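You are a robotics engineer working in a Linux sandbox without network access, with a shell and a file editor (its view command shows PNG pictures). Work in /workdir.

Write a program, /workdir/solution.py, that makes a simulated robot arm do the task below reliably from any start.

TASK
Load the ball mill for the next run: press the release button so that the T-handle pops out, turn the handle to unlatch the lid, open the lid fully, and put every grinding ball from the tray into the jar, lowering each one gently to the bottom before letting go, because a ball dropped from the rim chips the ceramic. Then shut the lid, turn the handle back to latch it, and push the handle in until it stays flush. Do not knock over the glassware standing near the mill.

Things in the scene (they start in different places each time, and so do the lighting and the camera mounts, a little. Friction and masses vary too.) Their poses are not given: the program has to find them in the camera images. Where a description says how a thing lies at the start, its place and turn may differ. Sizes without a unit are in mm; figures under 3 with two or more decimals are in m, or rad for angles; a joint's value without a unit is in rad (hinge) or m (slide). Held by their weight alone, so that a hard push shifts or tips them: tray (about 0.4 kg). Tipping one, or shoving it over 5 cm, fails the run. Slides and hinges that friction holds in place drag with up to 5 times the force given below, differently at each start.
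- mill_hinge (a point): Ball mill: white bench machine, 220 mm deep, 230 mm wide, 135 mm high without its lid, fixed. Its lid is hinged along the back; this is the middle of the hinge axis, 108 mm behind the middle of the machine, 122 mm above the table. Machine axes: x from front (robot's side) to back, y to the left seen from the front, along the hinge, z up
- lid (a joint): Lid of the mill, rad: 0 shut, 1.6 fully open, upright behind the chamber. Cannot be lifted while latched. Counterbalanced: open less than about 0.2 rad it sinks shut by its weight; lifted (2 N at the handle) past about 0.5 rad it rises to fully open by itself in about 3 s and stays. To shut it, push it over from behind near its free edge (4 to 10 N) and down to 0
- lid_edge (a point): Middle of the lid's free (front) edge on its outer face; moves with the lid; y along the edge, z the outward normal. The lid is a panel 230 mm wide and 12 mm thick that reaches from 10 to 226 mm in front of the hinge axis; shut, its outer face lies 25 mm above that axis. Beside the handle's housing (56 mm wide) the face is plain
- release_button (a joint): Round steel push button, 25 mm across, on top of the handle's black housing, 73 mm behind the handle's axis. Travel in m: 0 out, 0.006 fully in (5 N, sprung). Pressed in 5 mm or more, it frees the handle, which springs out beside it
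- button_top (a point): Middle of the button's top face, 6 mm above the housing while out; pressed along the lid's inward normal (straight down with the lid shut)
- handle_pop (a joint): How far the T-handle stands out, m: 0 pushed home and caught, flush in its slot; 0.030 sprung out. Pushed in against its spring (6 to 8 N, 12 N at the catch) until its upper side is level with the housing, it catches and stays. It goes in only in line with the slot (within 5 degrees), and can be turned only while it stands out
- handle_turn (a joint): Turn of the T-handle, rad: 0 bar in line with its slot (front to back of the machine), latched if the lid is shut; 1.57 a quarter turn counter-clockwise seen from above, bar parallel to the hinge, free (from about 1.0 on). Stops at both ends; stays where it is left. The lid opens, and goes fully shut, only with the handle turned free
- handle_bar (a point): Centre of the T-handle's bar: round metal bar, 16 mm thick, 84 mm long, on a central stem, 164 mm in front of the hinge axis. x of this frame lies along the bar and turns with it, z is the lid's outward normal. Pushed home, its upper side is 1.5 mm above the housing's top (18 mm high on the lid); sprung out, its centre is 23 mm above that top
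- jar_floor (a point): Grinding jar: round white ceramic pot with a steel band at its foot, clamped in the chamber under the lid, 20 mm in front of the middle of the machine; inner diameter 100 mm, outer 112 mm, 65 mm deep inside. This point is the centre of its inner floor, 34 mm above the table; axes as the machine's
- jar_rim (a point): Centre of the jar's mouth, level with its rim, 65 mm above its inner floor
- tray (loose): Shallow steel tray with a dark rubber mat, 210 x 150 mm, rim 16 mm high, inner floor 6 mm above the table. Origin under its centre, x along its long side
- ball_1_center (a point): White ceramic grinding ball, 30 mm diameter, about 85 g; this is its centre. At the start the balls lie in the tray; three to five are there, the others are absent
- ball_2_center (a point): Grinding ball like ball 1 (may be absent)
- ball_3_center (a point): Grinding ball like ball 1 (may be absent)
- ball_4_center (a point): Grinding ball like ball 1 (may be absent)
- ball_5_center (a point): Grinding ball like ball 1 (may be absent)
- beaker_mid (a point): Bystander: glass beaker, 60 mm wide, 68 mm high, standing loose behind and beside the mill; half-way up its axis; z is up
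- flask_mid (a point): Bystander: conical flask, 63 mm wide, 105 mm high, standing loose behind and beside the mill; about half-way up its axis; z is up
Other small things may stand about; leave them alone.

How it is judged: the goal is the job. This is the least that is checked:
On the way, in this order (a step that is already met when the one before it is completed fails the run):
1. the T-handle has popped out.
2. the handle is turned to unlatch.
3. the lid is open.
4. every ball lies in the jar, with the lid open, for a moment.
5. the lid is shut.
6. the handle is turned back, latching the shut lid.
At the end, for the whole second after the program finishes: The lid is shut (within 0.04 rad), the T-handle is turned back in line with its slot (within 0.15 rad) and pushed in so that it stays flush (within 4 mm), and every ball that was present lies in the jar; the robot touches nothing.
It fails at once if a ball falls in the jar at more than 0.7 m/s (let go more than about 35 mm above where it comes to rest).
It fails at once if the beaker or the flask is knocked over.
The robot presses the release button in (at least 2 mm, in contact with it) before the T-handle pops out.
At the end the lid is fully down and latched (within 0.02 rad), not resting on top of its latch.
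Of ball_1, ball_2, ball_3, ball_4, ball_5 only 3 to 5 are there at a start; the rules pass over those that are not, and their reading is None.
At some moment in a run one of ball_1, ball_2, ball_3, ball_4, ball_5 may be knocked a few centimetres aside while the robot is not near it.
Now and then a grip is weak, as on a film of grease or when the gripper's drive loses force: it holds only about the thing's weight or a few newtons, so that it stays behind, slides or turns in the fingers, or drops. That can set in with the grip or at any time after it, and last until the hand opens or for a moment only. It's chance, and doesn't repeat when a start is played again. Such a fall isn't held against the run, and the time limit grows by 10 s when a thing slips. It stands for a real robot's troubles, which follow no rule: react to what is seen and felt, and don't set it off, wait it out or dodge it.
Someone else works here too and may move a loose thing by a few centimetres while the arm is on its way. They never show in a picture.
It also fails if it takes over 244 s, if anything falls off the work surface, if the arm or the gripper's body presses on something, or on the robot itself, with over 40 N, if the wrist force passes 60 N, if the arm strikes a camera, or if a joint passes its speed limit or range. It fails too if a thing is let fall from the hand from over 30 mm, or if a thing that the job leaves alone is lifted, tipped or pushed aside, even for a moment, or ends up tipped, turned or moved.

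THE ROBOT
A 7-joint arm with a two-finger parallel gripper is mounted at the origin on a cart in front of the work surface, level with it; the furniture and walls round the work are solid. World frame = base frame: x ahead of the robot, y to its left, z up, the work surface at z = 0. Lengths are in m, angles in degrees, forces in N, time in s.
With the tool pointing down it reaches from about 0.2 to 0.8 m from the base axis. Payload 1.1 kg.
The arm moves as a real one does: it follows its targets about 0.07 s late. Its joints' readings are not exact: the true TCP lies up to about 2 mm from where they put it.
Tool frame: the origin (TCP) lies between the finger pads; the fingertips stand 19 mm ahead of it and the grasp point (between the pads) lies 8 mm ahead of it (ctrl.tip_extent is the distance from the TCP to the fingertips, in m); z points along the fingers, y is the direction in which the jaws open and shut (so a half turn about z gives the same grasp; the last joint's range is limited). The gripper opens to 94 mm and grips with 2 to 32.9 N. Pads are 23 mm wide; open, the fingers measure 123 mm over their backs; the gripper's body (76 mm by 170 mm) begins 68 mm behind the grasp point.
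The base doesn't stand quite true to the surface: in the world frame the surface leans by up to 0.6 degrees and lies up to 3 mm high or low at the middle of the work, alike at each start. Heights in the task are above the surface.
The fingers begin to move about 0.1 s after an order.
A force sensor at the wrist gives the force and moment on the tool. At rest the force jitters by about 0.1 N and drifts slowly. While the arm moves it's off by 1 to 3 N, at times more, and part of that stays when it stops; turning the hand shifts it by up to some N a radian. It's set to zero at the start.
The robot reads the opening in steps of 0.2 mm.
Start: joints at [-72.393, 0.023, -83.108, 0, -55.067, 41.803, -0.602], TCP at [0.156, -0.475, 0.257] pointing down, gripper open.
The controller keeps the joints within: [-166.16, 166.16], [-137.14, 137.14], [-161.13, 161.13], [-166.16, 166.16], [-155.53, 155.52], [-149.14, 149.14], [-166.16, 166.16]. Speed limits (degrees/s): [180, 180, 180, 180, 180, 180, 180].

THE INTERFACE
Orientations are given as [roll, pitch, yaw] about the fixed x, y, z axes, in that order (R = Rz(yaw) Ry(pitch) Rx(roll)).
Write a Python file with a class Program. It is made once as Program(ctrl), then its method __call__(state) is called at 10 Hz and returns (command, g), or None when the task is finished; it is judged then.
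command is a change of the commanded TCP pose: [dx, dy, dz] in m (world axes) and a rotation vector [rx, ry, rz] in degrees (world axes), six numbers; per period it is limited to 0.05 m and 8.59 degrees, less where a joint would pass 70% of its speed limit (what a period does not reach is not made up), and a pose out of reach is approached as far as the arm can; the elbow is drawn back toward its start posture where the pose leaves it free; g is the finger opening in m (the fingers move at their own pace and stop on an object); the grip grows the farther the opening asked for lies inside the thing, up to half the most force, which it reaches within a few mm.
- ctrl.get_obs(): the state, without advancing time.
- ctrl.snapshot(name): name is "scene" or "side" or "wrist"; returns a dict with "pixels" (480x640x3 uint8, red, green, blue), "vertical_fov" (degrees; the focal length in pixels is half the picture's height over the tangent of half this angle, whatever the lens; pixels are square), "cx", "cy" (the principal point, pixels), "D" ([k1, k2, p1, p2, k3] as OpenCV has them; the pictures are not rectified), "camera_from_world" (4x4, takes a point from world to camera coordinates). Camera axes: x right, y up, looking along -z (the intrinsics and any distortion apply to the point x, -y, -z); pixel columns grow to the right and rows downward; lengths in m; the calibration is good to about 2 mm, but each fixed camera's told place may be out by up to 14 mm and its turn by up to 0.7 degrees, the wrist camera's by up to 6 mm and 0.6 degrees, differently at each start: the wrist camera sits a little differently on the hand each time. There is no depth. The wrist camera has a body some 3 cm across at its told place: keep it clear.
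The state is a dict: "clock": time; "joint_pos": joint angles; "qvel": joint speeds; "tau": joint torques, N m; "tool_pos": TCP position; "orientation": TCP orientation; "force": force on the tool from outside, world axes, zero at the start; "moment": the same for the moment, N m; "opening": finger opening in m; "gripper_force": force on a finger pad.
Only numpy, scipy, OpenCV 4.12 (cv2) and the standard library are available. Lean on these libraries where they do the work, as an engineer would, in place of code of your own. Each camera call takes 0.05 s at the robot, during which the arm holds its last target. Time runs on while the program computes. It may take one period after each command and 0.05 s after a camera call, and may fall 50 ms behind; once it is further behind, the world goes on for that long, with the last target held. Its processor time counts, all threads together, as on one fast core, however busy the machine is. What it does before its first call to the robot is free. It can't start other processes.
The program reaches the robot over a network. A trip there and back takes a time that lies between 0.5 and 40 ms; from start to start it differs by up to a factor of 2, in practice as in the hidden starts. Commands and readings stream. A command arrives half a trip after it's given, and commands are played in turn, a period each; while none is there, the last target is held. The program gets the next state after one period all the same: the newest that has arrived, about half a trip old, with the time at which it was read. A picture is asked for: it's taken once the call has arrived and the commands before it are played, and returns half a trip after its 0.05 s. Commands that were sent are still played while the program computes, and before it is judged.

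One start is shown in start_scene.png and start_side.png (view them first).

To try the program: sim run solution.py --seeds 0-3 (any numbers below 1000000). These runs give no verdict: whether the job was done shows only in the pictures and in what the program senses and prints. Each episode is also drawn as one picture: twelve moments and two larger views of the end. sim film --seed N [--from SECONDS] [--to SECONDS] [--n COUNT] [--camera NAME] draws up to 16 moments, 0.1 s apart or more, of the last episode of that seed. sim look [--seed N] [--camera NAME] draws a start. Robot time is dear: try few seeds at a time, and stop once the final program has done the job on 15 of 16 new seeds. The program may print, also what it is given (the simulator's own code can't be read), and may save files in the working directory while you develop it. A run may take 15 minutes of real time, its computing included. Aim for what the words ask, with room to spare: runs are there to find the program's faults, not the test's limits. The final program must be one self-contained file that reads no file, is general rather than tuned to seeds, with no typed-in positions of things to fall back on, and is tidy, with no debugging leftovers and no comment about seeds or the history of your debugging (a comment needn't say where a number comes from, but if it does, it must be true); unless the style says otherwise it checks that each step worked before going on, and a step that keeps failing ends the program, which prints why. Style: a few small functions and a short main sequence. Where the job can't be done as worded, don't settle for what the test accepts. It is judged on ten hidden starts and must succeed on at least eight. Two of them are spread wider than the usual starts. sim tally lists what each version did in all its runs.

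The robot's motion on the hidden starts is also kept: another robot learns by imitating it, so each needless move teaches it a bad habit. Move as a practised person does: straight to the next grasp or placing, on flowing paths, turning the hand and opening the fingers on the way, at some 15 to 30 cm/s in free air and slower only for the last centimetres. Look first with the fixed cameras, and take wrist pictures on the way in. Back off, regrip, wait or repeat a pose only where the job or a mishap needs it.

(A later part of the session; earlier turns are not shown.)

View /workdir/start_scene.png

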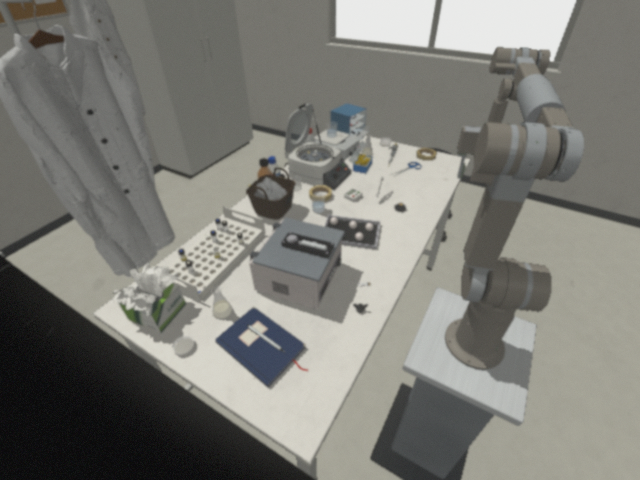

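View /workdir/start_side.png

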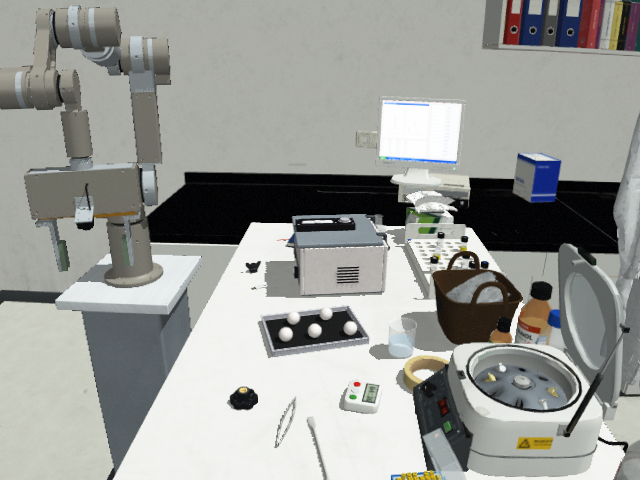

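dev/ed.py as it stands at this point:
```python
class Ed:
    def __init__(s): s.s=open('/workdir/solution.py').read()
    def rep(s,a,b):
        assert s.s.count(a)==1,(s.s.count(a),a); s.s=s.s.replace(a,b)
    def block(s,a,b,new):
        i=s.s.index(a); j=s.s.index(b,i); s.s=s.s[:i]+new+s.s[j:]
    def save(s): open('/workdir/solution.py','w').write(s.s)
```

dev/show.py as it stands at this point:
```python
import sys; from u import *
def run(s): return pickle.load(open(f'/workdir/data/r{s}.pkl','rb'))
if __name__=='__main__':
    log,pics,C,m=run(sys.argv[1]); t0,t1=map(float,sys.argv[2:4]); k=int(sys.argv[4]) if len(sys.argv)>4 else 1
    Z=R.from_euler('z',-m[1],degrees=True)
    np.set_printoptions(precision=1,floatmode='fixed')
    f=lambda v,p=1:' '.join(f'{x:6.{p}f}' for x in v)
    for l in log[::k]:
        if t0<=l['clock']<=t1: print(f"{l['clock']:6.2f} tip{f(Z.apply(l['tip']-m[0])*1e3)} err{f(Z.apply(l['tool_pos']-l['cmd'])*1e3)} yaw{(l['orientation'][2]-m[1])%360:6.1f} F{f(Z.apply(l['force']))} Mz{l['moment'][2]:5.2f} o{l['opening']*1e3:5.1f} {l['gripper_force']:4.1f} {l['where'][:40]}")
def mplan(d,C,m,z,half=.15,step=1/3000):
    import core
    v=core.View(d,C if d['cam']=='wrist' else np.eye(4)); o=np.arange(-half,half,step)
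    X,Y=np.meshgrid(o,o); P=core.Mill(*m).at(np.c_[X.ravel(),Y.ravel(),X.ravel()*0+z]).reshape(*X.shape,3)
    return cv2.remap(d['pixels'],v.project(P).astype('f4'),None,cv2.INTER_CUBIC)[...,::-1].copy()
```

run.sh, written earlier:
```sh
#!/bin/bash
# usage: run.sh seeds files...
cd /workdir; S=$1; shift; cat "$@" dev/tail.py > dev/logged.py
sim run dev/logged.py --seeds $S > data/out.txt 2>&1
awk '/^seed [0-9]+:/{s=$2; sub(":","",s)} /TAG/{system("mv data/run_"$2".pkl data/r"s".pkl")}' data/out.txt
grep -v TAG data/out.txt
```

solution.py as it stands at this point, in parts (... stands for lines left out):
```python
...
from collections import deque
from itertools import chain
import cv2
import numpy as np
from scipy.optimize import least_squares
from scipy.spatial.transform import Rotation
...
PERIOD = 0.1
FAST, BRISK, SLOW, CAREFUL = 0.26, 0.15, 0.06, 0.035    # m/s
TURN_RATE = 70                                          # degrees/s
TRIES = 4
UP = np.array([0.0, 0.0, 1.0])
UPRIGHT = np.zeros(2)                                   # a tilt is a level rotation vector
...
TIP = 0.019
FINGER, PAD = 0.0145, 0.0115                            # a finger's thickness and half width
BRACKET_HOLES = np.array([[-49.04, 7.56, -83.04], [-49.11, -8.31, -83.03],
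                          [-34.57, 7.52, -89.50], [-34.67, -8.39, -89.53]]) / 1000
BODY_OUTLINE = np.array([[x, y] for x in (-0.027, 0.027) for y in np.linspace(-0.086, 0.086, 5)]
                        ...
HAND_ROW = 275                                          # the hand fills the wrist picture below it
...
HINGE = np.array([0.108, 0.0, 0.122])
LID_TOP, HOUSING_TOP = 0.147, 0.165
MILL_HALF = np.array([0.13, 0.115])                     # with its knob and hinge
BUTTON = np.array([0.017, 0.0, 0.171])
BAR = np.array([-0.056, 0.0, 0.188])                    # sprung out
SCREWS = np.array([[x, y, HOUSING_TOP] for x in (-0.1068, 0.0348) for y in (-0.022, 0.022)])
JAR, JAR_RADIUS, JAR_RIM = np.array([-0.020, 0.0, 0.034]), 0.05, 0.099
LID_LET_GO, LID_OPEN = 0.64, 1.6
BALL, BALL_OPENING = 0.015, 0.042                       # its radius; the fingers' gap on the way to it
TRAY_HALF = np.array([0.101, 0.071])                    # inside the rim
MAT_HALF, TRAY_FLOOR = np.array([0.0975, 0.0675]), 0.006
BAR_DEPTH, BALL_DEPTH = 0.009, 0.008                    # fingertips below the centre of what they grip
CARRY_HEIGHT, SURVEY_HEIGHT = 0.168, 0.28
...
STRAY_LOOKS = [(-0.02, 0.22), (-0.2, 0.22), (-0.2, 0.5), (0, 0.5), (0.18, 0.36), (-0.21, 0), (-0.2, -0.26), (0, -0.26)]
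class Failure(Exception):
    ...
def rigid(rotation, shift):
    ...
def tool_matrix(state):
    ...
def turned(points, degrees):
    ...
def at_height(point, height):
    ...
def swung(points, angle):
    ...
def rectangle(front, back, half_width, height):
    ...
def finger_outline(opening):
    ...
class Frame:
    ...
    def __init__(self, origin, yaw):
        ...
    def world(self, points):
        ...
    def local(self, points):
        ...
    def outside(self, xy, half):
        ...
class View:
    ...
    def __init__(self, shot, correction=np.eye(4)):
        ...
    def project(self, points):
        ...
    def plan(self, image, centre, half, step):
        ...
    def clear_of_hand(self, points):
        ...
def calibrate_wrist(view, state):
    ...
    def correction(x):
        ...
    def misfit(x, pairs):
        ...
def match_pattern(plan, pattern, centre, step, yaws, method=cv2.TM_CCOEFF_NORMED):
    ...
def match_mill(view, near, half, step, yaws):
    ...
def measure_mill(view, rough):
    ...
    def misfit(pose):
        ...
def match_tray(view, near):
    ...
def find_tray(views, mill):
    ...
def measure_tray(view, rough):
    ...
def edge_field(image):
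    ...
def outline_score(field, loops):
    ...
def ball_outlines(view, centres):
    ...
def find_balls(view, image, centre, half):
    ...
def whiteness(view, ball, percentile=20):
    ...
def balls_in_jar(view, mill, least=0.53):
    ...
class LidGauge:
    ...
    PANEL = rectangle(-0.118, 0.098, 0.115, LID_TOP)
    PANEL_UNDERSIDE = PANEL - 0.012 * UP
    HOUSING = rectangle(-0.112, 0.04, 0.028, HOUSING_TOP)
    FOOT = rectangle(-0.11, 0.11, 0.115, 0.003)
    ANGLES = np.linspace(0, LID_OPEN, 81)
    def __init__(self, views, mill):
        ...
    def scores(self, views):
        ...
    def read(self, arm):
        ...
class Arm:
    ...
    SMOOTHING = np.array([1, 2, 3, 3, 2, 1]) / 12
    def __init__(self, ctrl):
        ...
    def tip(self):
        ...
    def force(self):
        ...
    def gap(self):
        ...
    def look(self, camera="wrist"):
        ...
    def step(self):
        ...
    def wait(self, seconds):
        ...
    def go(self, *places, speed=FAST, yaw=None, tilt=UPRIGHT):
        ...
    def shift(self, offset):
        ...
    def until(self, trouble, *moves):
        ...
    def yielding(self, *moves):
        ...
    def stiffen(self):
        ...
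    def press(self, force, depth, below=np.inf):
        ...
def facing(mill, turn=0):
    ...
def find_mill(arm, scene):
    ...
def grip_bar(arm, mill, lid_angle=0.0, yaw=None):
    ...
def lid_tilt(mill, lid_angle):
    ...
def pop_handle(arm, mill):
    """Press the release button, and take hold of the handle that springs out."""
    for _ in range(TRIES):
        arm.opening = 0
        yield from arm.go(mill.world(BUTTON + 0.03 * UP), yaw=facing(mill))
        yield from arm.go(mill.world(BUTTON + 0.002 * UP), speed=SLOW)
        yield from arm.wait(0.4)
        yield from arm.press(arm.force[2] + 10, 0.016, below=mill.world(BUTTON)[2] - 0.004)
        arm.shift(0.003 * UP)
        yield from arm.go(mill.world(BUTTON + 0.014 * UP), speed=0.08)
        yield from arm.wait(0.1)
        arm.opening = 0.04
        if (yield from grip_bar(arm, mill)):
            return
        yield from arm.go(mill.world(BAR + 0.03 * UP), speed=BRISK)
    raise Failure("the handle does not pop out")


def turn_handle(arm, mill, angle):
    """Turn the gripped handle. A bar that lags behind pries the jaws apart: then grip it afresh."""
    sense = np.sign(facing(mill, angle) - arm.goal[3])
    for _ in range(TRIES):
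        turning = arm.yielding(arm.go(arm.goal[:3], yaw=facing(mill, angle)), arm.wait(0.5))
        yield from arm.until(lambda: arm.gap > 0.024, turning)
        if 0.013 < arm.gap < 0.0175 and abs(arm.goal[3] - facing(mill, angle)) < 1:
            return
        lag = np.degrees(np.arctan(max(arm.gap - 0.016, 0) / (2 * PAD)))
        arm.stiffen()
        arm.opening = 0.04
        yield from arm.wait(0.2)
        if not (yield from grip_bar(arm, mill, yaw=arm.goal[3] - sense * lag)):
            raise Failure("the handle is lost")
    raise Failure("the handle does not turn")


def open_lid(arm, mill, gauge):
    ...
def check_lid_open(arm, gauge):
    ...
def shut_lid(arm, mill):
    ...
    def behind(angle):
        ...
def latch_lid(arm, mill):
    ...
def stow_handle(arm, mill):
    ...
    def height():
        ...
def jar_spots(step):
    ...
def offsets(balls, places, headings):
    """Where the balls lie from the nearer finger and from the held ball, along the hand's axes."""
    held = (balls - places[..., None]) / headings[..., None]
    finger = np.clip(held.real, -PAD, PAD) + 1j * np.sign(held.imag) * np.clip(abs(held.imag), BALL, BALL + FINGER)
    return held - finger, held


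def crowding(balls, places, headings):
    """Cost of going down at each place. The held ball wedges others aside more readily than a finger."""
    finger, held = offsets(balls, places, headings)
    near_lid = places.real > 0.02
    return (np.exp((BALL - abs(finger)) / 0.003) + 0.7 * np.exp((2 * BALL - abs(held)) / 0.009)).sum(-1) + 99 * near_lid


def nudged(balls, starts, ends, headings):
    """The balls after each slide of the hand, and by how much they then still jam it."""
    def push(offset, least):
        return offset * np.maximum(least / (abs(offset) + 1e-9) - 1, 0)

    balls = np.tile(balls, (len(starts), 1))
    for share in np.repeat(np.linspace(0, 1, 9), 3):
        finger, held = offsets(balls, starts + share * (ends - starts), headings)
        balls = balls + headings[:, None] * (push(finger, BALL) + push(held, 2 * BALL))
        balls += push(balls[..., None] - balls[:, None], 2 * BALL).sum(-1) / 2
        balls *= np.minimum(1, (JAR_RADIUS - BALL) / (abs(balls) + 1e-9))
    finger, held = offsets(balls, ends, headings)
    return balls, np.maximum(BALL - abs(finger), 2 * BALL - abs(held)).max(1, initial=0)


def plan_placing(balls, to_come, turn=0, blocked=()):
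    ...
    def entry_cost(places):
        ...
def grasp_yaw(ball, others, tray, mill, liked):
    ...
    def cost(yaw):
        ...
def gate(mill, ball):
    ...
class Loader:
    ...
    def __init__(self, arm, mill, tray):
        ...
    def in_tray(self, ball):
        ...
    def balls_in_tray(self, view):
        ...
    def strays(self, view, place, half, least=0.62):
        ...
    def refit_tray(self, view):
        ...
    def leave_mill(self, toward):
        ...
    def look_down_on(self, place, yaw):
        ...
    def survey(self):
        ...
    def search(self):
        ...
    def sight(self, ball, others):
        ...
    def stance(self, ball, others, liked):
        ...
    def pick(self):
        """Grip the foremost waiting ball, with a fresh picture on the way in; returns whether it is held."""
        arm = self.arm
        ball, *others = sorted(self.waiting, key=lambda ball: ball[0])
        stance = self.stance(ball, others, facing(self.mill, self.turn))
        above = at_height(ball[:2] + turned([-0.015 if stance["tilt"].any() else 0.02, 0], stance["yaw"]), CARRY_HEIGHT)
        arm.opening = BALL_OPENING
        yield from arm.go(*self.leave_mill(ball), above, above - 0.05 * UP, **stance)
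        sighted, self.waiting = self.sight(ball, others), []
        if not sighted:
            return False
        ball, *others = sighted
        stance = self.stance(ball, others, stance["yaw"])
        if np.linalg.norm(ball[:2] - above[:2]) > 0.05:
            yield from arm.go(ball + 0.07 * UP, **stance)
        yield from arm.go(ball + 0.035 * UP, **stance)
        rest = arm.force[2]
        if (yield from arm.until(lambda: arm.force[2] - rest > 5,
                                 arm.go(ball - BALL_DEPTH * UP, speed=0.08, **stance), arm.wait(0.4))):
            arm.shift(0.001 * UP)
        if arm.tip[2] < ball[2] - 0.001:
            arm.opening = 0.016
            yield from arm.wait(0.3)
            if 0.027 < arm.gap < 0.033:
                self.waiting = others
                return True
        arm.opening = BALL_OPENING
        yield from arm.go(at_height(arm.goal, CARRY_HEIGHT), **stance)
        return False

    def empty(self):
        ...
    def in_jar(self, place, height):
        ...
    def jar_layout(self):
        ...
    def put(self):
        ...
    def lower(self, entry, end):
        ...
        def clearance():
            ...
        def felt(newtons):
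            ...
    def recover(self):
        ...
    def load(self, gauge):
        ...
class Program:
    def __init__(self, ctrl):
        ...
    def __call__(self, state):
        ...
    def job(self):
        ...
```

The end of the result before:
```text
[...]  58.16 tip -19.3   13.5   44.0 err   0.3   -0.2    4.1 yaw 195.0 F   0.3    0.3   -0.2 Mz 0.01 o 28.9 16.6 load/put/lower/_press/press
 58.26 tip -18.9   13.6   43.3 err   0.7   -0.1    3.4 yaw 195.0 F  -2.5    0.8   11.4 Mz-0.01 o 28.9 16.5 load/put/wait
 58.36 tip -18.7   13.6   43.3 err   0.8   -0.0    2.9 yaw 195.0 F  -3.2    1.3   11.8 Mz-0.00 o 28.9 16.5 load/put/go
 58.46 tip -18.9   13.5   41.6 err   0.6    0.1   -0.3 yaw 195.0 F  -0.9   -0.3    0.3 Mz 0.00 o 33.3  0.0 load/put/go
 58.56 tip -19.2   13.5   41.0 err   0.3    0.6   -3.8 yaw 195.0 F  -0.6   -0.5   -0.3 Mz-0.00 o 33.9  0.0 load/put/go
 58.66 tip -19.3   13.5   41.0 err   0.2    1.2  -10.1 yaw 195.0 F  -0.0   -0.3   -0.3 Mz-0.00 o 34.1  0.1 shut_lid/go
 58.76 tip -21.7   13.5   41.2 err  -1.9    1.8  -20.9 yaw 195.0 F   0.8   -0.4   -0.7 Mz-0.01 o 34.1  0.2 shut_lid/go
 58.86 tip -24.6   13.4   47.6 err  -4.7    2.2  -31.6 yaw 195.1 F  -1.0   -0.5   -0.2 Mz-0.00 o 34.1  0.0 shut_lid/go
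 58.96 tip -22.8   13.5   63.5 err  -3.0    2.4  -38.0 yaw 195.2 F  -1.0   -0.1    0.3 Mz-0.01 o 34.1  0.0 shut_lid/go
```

```bash
cd /workdir/dev; cat pack4.py; cat > t22.py <<'E'
import sys; sys.path.insert(0,'..')
import numpy as np, solution as S
for L in ([(-19,17),(33,-3),(-7,-11),(17,-30)],[(34,-3),(-12,-11),(-23,17),(18,-29)]):
    b=np.array([x+1j*y for x,y in L])/1e3; bl=[]
    for k in range(3):
        e,_,t,_=S.plan_placing(b,0,-30,bl); bl.append(e); f,h=S.offsets(b,np.array(e),np.array(np.exp(1j*np.radians(t))))
        print(np.round(e*1e3),t,'finger',np.sort(abs(f)*1e3).round()[:2],'held',np.sort(abs(h)*1e3).round()[:2])
E
python3 t22.py; python3 pack4.py 5 60 0 0.5 0
```

```text
import numpy as np,sys,time
W=list(map(float,sys.argv[1].split(','))); TM=int(sys.argv[2]); SP=float(sys.argv[3]); KN=float(sys.argv[4]); PW=float(sys.argv[5])
rng=np.random.default_rng(0)
def offs(B,p,e):
    q=(B-p[...,None])/e[...,None]
    return q-(np.clip(q.real,-11.5,11.5)+1j*np.sign(q.imag)*np.clip(abs(q.imag),14.5,29.5)),q
def squeeze(B,p,e):
    f,q=offs(B,p,e); return (np.exp((15-abs(f))/3)+.7*np.exp((30-abs(q))/9)).sum(-1)
def relax(B,p,e,it=3):
    for _ in range(it):
        f,q=offs(B,p,e)
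        B=B+e[...,None]*(f*np.maximum(15/(abs(f)+1e-6)-1,0)+q*np.maximum(30/(abs(q)+1e-6)-1,0))
        D=B[...,None]-B[...,None,:];B=B+.5*(D*np.maximum(30/(abs(D)+1e-6)-1,0)).sum(-1)
        B=B*np.minimum(1,35/(abs(B)+1e-6))
    return B
def spots(step):
    u=np.linspace(-1,1,2*round(23.5/step)+1)*23.5; vm=np.sqrt(47.2**2-(abs(u)+11.5)**2)-31.5
    return np.concatenate([a+1j*np.linspace(-b,b,round(2*b/step)+1) for a,b in zip(u,np.maximum(vm,0))])
F,C=spots(2),spots(6)
E=np.exp(1j*np.radians(np.arange(-TM,TM+1,15)))
def plan(B,left):
    e=np.repeat(E,len(F));p=np.outer(E,F).ravel();now=squeeze(B,p,e)+.1*abs(np.angle(e))+10*(p.real>20)
    if not left: i=now.argmin(); return p[i],p[i],e[i]
    ce=np.repeat(E,len(C));cp=np.outer(E,C).ravel()
    if len(B)==0: return 19+6j,19+6j,np.exp(.3j)
    i=now.reshape(len(E),-1).argmin(1)+np.arange(len(E))*len(F); i=i[np.argsort(now[i])[:6]]
    a=np.repeat(p[i],len(C)+1);ee=np.repeat(e[i],len(C)+1);b=np.c_[np.outer(e[i],C),p[i]].ravel();cost=np.repeat(now[i],len(C)+1)
    X=np.tile(B,(len(a),1))
    for s in np.linspace(0,1,9): X=relax(X,a+s*(b-a),ee)
    f,q=offs(X,b,ee);jam=np.maximum(np.maximum(15-abs(f),30-abs(q)).max(1),0)
    X=np.c_[X,b];nxt=squeeze(X[:,None],cp[None],ce[None]).min(1)
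    tot=cost+W[left-1]*nxt+4*jam+SP*abs(b-a)+.15*(abs(b-a)>1)+10*(b.real>20)-PW*(left>1)*abs(X.sum(1))
    j=tot.argmin();return a[j],b[j],ee[j]
import sys;sys.path.insert(0,'..');import solution
def plan(B,left):
    t=solution.plan_placing(B/1e3,left)[2];a,b,t,_=solution.plan_placing(B/1e3,left,t);return a*1e3,b*1e3,np.exp(1j*np.radians(t))
N=int(W[0])
nz=lambda s,*sh: s*(rng.normal(size=sh)+1j*rng.normal(size=sh))
R=[];T=0
for n in range(60):
    B=np.zeros(0,complex);r=[];kn=rng.integers(1,5) if rng.random()<KN else -1
    for k in range(N):
        if k==kn:
            i=rng.integers(k);v=np.exp(2j*np.pi*rng.random())*2
            for _ in range(20): B[i]+=v;B=relax(B,np.array(500+0j),np.array(1+0j))
        t=time.time();a,b,e=plan(B+nz(.7,k),N-1-k);T=max(T,time.time()-t);err=nz(.8);a,b,e=np.array(a+err),np.array(b+err),np.array(e);p=a
        if k:
            f,q=offs(B,a,e);r+=[(15-abs(f)).max(),(30-abs(q)).max(),abs(b-a)];B0=B;B=relax(B,a,e,10)
            for s in np.linspace(0,1,20):
                p2=np.array(a+s*(b-a));B2=relax(B,p2,e,5);f,q=offs(B2,p2,e)
                if max((15-abs(f)).max(),(30-abs(q)).max())>.6 or abs(B2-B).max()>3*abs(b-a)/19+.3: break
                B,p=B2,p2
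            V=B-B0;B=relax(B+V/(abs(V)+2)*rng.uniform(0,4,k),p,e)
        B=np.r_[B,p+nz(1.5)]
    R.append(r+[0]*(12-len(r)))
R=np.array(R);np.set_printoptions(precision=1,suppress=True)
print(sys.argv[1:],'t',round(T,2),'4th f/b',np.percentile(R[:,6],[50,90,100]),np.percentile(R[:,7],[50,90,100]),'5th',np.percentile(R[:,9],[50,90,100]),np.percentile(R[:,10],[50,90,100]),'slides',R[:,2::3].mean(0))
(-17+11j) -45 finger [13. 13.] held [ 6. 24.]
(-1-14j) -30 finger [13. 14.] held [ 7. 24.]
(-11-5j) -45 finger [11. 13.] held [ 7. 24.]
(7+13j) 15 finger [11. 13.] held [30. 30.]
(-2-14j) -15 finger [13. 15.] held [11. 25.]
(-7-12j) -30 finger [14. 17.] held [ 5. 30.]
['5', '60', '0', '0.5', '0'] t 0.08 4th f/b [-4.3  0.3  4.2] [-3.2  3.6 21.4] 5th [0.7 4.3 6.9] [ 2.2 15.4 21.9] slides [22.7 24.4 23.3  0. ]
```

```bash
cd /workdir/dev; cat > e31.py <<'E'
from ed import *
e=Ed()
e.block('def crowding(','def nudged(','''def crowding(balls, places, headings):
    """Cost of going down at each place. The held ball wedges others aside more readily than a finger,
    unless it lands nearly on top of one."""
    finger, held = map(abs, offsets(balls, places, headings))
    each = np.exp((BALL - finger) / 0.003) + 0.7 * np.exp((2 * BALL - held) / 0.009) + 4000 * np.maximum(BALL - held, 0)
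    return each.sum(-1) + 99 * (places.real > 0.02)


''')
e.rep("felt(4.5)","felt(7)")
e.rep('''        for _ in range(TRIES):
            over_jar''','''        for _ in range(2 * TRIES):
            over_jar''')
e.rep("arm.force[2] - rest > 5,","arm.force[2] - rest > 6,")
e.save()
E
python3 e31.py; python3 t22.py; python3 pack4.py 5 60 0 0.5 0;python3 pack4.py 4 60 0 0.5 0; awk 'length>120{print FNR}' ../solution.py
```

```text
(-14+3j) -45 finger [ 9. 10.] held [15. 16.]
(9+12j) 15 finger [ 8. 10.] held [28. 28.]
(-14+3j) -45 finger [ 9. 10.] held [15. 16.]
(7+13j) 15 finger [11. 13.] held [30. 30.]
(7+13j) 15 finger [11. 13.] held [30. 30.]
(12+10j) 0 finger [ 9. 11.] held [25. 31.]
['5', '60', '0', '0.5', '0'] t 0.07 4th f/b [-4.3  0.3  8.8] [-3.2  3.6 15.2] 5th [1.  4.7 6.9] [ 2.2 14.6 16.1] slides [22.7 24.4 23.5  0. ]
['4', '60', '0', '0.5', '0'] t 0.05 4th f/b [-4.8 -0.9  3.2] [-3.3  3.7 16.1] 5th [0. 0. 0.] [0. 0. 0.] slides [24.2 25.5  0.   0. ]
```

```bash
cd /workdir; sed -i 's/+ 5 \* tried/+ 15 * tried/' solution.py; dev/run.sh 110-117 solution.py | grep -v -e refit -e balls_in_tray -e "'pre'" -e measure_mill -e drawn; sim tally | tail -2; cd dev; cat > t23.py <<'E'
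from show import *
for s in map(int,sys.argv[1:]):
    log,_,_,m=run(s)
    L=[l for l in log if l['where'].startswith('load/put') and l['g']==.016 and l['opening']<.0282]
    if L: print(s,[(round(l['clock'],1),round(l['opening']*1e3,1),round((l['tip'][2]-m[0][2])*1e3)) for l in L][:14])
E
python3 t23.py 110 111 112 113 114 115 116 117 14 15 16 17 18 19 20 21
```

```text
seed 110: ran (66.36 s, 0.28 s of it while the program computed)
  peaks (forces smoothed over 0.04 s; joint_speed as a share of its limit): {'wrist_N': 19.94, 'joint_speed': 0.45}; upsets: ['ball_3 knocked at 45.1 s']
  printed:
    4.4   press [17.3, -0.3, 164.1] [-2.5  1.  10.2]
    14.3 read 1.54
    16.1 plan_placing ((17, -17), (17, -17), -45, 'balls', [])
    18.2   press [-3.0, -17.5, 42.6] [-2.3 -0.7 10.8]
    24.2 plan_placing ((-24, 0), (-24, 0), 0, 'balls', [(6, -24)])
    26.5   press [-42.8, -0.5, 43.5] [-2.2  2.1 13.7]
    32.1 plan_placing ((-6, -12), (-6, -12), -45, 'balls', [(6, -25), (-23, -1)])
    34.1   press [-26.1, -12.7, 43.5] [-3.1 -0.8 13.7]
    40.4 plan_placing ((17, 17), (4, 4), 45, 'balls', [(-15, -16), (-33, 11), (17, -28)])
    43.4   press [-15.2, 4.0, 44.3] [0.4 2.5 3.9]
    49.5 plan_placing ((-20, -12), (-20, -12), 30, 'balls', [(-19, 28), (19, 2), (17, -31), (13, 33)])
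    51.5   press [-39.9, -11.2, 44.5] [-2.1  2.1 13.9]
    57.5   press [-77.9, -67.1, 147.2] [-3.1  0.8  7. ]
    63.7   press [-55.8, -0.1, 164.5] [-4.2  2.1 16. ]
    Done: 5 balls in the jar, lid latched, handle pushed home
    {'find_mill': 3, 'pop_handle': 12, 'turn_handle': 5, 'open_lid': 8, 'load/survey': 4, 'load/pick': 3, 'load/put': 17, 'load/go': 8, 'shut_lid': 7, 'latch_lid': 9, 'stow_handle': 19, '': 1}
seed 111: ran (70.71 s, 0.42 s of it while the program computed)
  peaks (forces smoothed over 0.04 s; joint_speed as a share of its limit): {'wrist_N': 18.43, 'joint_speed': 0.5}; upsets: ['ball_1 knocked at 11.2 s']
  printed:
    4.4   press [17.3, -0.3, 164.2] [-2.6  0.7 10.8]
    14.5 read 1.6
    16.5 plan_placing ((17, -17), (17, -17), -45, 'balls', [])
    18.6   press [-3.2, -17.1, 41.7] [-0.7 -0.3  7.3]
    25.2 plan_placing ((-17, 17), (13, 5), -45, 'balls', [(8, -21)])
    28.6   press [-6.4, 3.9, 43.3] [-2.3  0.6  6.3]
    34.6 plan_placing ((-20, 12), (7, 12), -30, 'balls', [(1, -3), (20, -27)])
    38.1   press [-9.7, 11.5, 41.1] [-0.9 -0.5  2.3]
    44.6 plan_placing ((-20, -12), (-7, 12), 30, 'balls', [(1, 12), (34, 5), (25, -24)])
    48.0   press [-26.8, 12.0, 44.3] [-1.1  0.6  1.4]
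    54.0 plan_placing ((-17, -17), (-17, -17), 45, 'balls', [(-8, 10), (34, 5), (25, -24), (13, 33)])
    55.8   press [-36.5, -17.2, 44.1] [-1.9  0.5  9.2]
    61.8   press [-78.0, -67.1, 147.2] [-2.5  0.1  8.1]
    68.0   press [-55.9, -0.4, 164.6] [-4.4  1.  15.8]
    Done: 5 balls in the jar, lid latched, handle pushed home
    {'find_mill': 4, 'pop_handle': 12, 'turn_handle': 4, 'open_lid': 10, 'load/survey': 3, 'load/pick': 9, 'load/put': 15, 'load/go': 3, 'shut_lid': 8, 'latch_lid': 10, 'stow_handle': 19, '': 1}
seed 112: ran (50.61 s, 0.28 s of it while the program computed)
  peaks (forces smoothed over 0.04 s; joint_speed as a share of its limit): {'wrist_N': 18.08, 'joint_speed': 0.49}; upsets: ['ball_2 knocked at 49.0 s']
  printed:
    5.3   press [17.4, -0.5, 164.7] [-2.8 -0.5 11.2]
    15.0 read 1.6
    17.0 plan_placing ((18, -6), (18, -6), 0, 'balls', [])
    19.2   press [-1.9, -6.0, 41.0] [-0.8 -0.3  4.3]
    24.8 plan_placing ((-24, 0), (6, 12), 0, 'balls', [(20, -10)])
    28.3   press [-12.4, 12.8, 40.9] [-2.6 -0.   4. ]
    33.7 plan_placing ((-23, -6), (-23, -6), 15, 'balls', [(10, 5), (35, -12)])
    35.6   press [-42.4, -6.7, 42.0] [-1.  -0.1  7.5]
    41.7   press [-78.1, -64.6, 147.8] [-2.4  0.1  6.8]
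    47.9   press [-55.8, -0.8, 165.0] [-3.8 -1.  15.3]
    Done: 3 balls in the jar, lid latched, handle pushed home
    {'find_mill': 3, 'pop_handle': 12, 'turn_handle': 2, 'open_lid': 9, 'load/survey': 3, 'load/pick': 3, 'load/put': 10, 'load/go': 2, 'shut_lid': 8, 'latch_lid': 8, 'stow_handle': 16, '': 0}
seed 113: ran (49.5 s, 0.12 s of it while the program computed)
  peaks (forces smoothed over 0.04 s; joint_speed as a share of its limit): {'wrist_N': 18.75, 'joint_speed': 0.46}
  printed:
    4.1   press [17.3, -0.4, 164.6] [-3.8  0.8 11.6]
    14.4 read 1.6
    16.2 plan_placing ((18, -6), (18, -6), 0, 'balls', [])
    18.4   press [-1.9, -5.8, 39.8] [-2.   1.5  4.8]
    23.7 plan_placing ((-24, 0), (6, -12), 0, 'balls', [(16, -2)])
    27.0   press [-13.5, -12.8, 43.8] [-1.7  0.8  3.9]
    31.9 plan_placing ((-23, 6), (-23, 6), -15, 'balls', [(6, -15), (34, 0)])
    34.0   press [-42.5, 6.2, 40.7] [-1.8  0.8  4.7]
    40.6   press [-78.1, -66.9, 147.7] [-3.3  0.1  7.6]
    46.8   press [-55.7, 0.2, 165.0] [-5.2  1.  15.9]
    Done: 3 balls in the jar, lid latched, handle pushed home
    {'find_mill': 2, 'pop_handle': 12, 'turn_handle': 6, 'open_lid': 9, 'load/survey': 3, 'load/pick': 18, 'load/put': 9, 'load/go': 7, 'shut_lid': 8, 'latch_lid': 9, 'stow_handle': 20, '': 1}
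seed 114: ran (52.76 s, 0.18 s of it while the program computed)
  peaks (forces smoothed over 0.04 s; joint_speed as a share of its limit): {'wrist_N': 20.31, 'joint_speed': 0.5}; upsets: ['ball_1 knocked at 7.7 s']
  printed:
    4.6   press [17.2, -0.4, 164.0] [-3.8  0.8 12.6]
    15.4 read 1.6
    17.6 plan_placing ((18, -6), (18, -6), 0, 'balls', [])
    19.6   press [-1.7, -6.0, 42.9] [-2.2  2.3  9.3]
    26.3 plan_placing ((-24, 0), (6, 12), 0, 'balls', [(19, -7)])
    29.6   press [-13.5, 12.0, 43.8] [-1.   0.7  3. ]
    35.8 plan_placing ((-23, -6), (-23, -6), 15, 'balls', [(9, 12), (32, -9)])
    37.8   press [-42.1, -6.2, 43.5] [-2.9  2.2 12.3]
    43.9   press [-78.0, -67.0, 147.1] [-2.9  0.6  7. ]
    50.1   press [-55.9, -0.3, 164.4] [-4.7  1.3 16.2]
    Done: 3 balls in the jar, lid latched, handle pushed home
    {'find_mill': 3, 'pop_handle': 14, 'turn_handle': 3, 'open_lid': 10, 'load/survey': 4, 'load/pick': 6, 'load/put': 13, 'load/go': 2, 'shut_lid': 8, 'latch_lid': 8, 'stow_handle': 18, '': 1}
seed 115: ran (56.37 s, 0.29 s of it while the program computed)
  peaks (forces smoothed over 0.04 s; joint_speed as a share of its limit): {'wrist_N': 17.32, 'joint_speed': 0.42}; upsets: ['ball_1 knocked at 29.6 s']
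  printed:
    4.7   press [17.3, -0.2, 164.0] [-3.  -0.3 12.4]
    14.4 read 1.6
    16.2 plan_placing ((17, -17), (17, -17), -45, 'balls', [])
    18.5   press [-3.2, -17.5, 39.6] [-0.7 -0.9  2.8]
    23.4 plan_placing ((17, 17), (17, 17), 45, 'balls', [(11, -22)])
    25.9   press [-3.0, 16.4, 44.5] [-1.   0.1 10.4]
    31.3 plan_placing ((17, -17), (17, -17), -45, 'balls', [(-30, 17), (5, 32)])
    33.7   press [-3.2, -17.3, 40.0] [-0.9 -0.3  3.9]
    38.5 plan_placing ((-9, -11), (-9, -11), -30, 'balls', [(12, -23), (5, 32), (-29, 17)])
    40.7   press [-28.2, -11.2, 40.8] [-0.4 -0.3  1.3]
    47.5   press [-78.1, -67.1, 147.1] [-1.3 -0.8  7.3]
    53.7   press [-56.3, -2.0, 164.5] [-4.  -1.8 15.3]
    Done: 4 balls in the jar, lid latched, handle pushed home
    {'find_mill': 3, 'pop_handle': 13, 'turn_handle': 4, 'open_lid': 12, 'load/survey': 2, 'load/pick': 3, 'load/put': 13, 'load/go': 4, 'shut_lid': 9, 'latch_lid': 8, 'stow_handle': 17, '': 1}
seed 116: ran (61.26 s, 0.29 s of it while the program computed)
  peaks (forces smoothed over 0.04 s; joint_speed as a share of its limit): {'wrist_N': 18.4, 'joint_speed': 0.44}; upsets: ['ball_4 knocked at 41.0 s']
  printed:
    4.9   press [17.3, -0.4, 164.0] [-2.8  0.1 11.5]
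    15.2 read 1.6
    17.5 plan_placing ((17, -17), (17, -17), -45, 'balls', [])
    20.0   press [-3.1, -17.5, 37.4] [-1.  -0.2  2.1]
    26.0 plan_placing ((17, 17), (17, 17), 45, 'balls', [(11, -22)])
    28.8   press [-3.1, 16.6, 38.0] [-1.3  1.1  3.5]
    34.5 plan_placing ((-24, 0), (0, 9), 0, 'balls', [(11, -22), (11, 27)])
    37.3   press [-23.2, 6.2, 45.3] [-5.4 -4.7  1.7]
    43.3 plan_placing ((-23, 6), (-23, 6), -15, 'balls', [(28, 16), (5, -33), (28, -16)])
    45.8   press [-42.6, 5.7, 39.0] [-0.7  0.4  4. ]
    52.4   press [-78.0, -67.0, 147.0] [-3.  -0.   7.5]
    58.6   press [-55.9, -0.7, 164.4] [-4.1  0.1 15.3]
    Done: 4 balls in the jar, lid latched, handle pushed home
    {'find_mill': 4, 'pop_handle': 13, 'turn_handle': 7, 'open_lid': 11, 'load/survey': 2, 'load/pick': 4, 'load/put': 12, 'load/go': 7, 'shut_lid': 7, 'latch_lid': 9, 'stow_handle': 17, '': 1}
seed 117: ran (54.68 s, 0.12 s of it while the program computed)
  peaks (forces smoothed over 0.04 s; joint_speed as a share of its limit): {'wrist_N': 18.14, 'joint_speed': 0.42}; upsets: ['ball_2 knocked at 43.2 s']
  printed:
    4.9   press [17.3, -0.1, 163.3] [-3.2  1.  12.5]
    15.2 read 1.6
    17.3 plan_placing ((18, -6), (18, -6), 0, 'balls', [])
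    19.7   press [-1.7, -5.9, 38.0] [-1.1  1.7  5.1]
    26.6 plan_placing ((-24, 0), (6, 12), 0, 'balls', [(21, -7)])
    30.2   press [-12.2, 12.3, 39.1] [-0.8  0.6 -0.9]
    37.2 plan_placing ((-23, -6), (-23, -6), 15, 'balls', [(10, 11), (33, -9)])
    39.5   press [-42.4, -5.5, 38.8] [-1.8  1.4  5.9]
    45.6   press [-77.8, -66.1, 146.5] [-2.5  1.2  7.1]
    51.9   press [-56.0, 0.5, 163.7] [-4.8  0.8 16.8]
    Done: 3 balls in the jar, lid latched, handle pushed home
    {'find_mill': 4, 'pop_handle': 15, 'turn_handle': 7, 'open_lid': 9, 'load/survey': 4, 'load/pick': 4, 'load/put': 8, 'load/go': 3, 'shut_lid': 7, 'latch_lid': 8, 'stow_handle': 18, '': 1}
8 run
version 17, dev/logged.py: 8 runs, on seeds 110-117; peak wrist force 20 N, highest fall 2 mm, largest shift of a thing to be left alone 6 mm
The program as it stands hasn't run.
```

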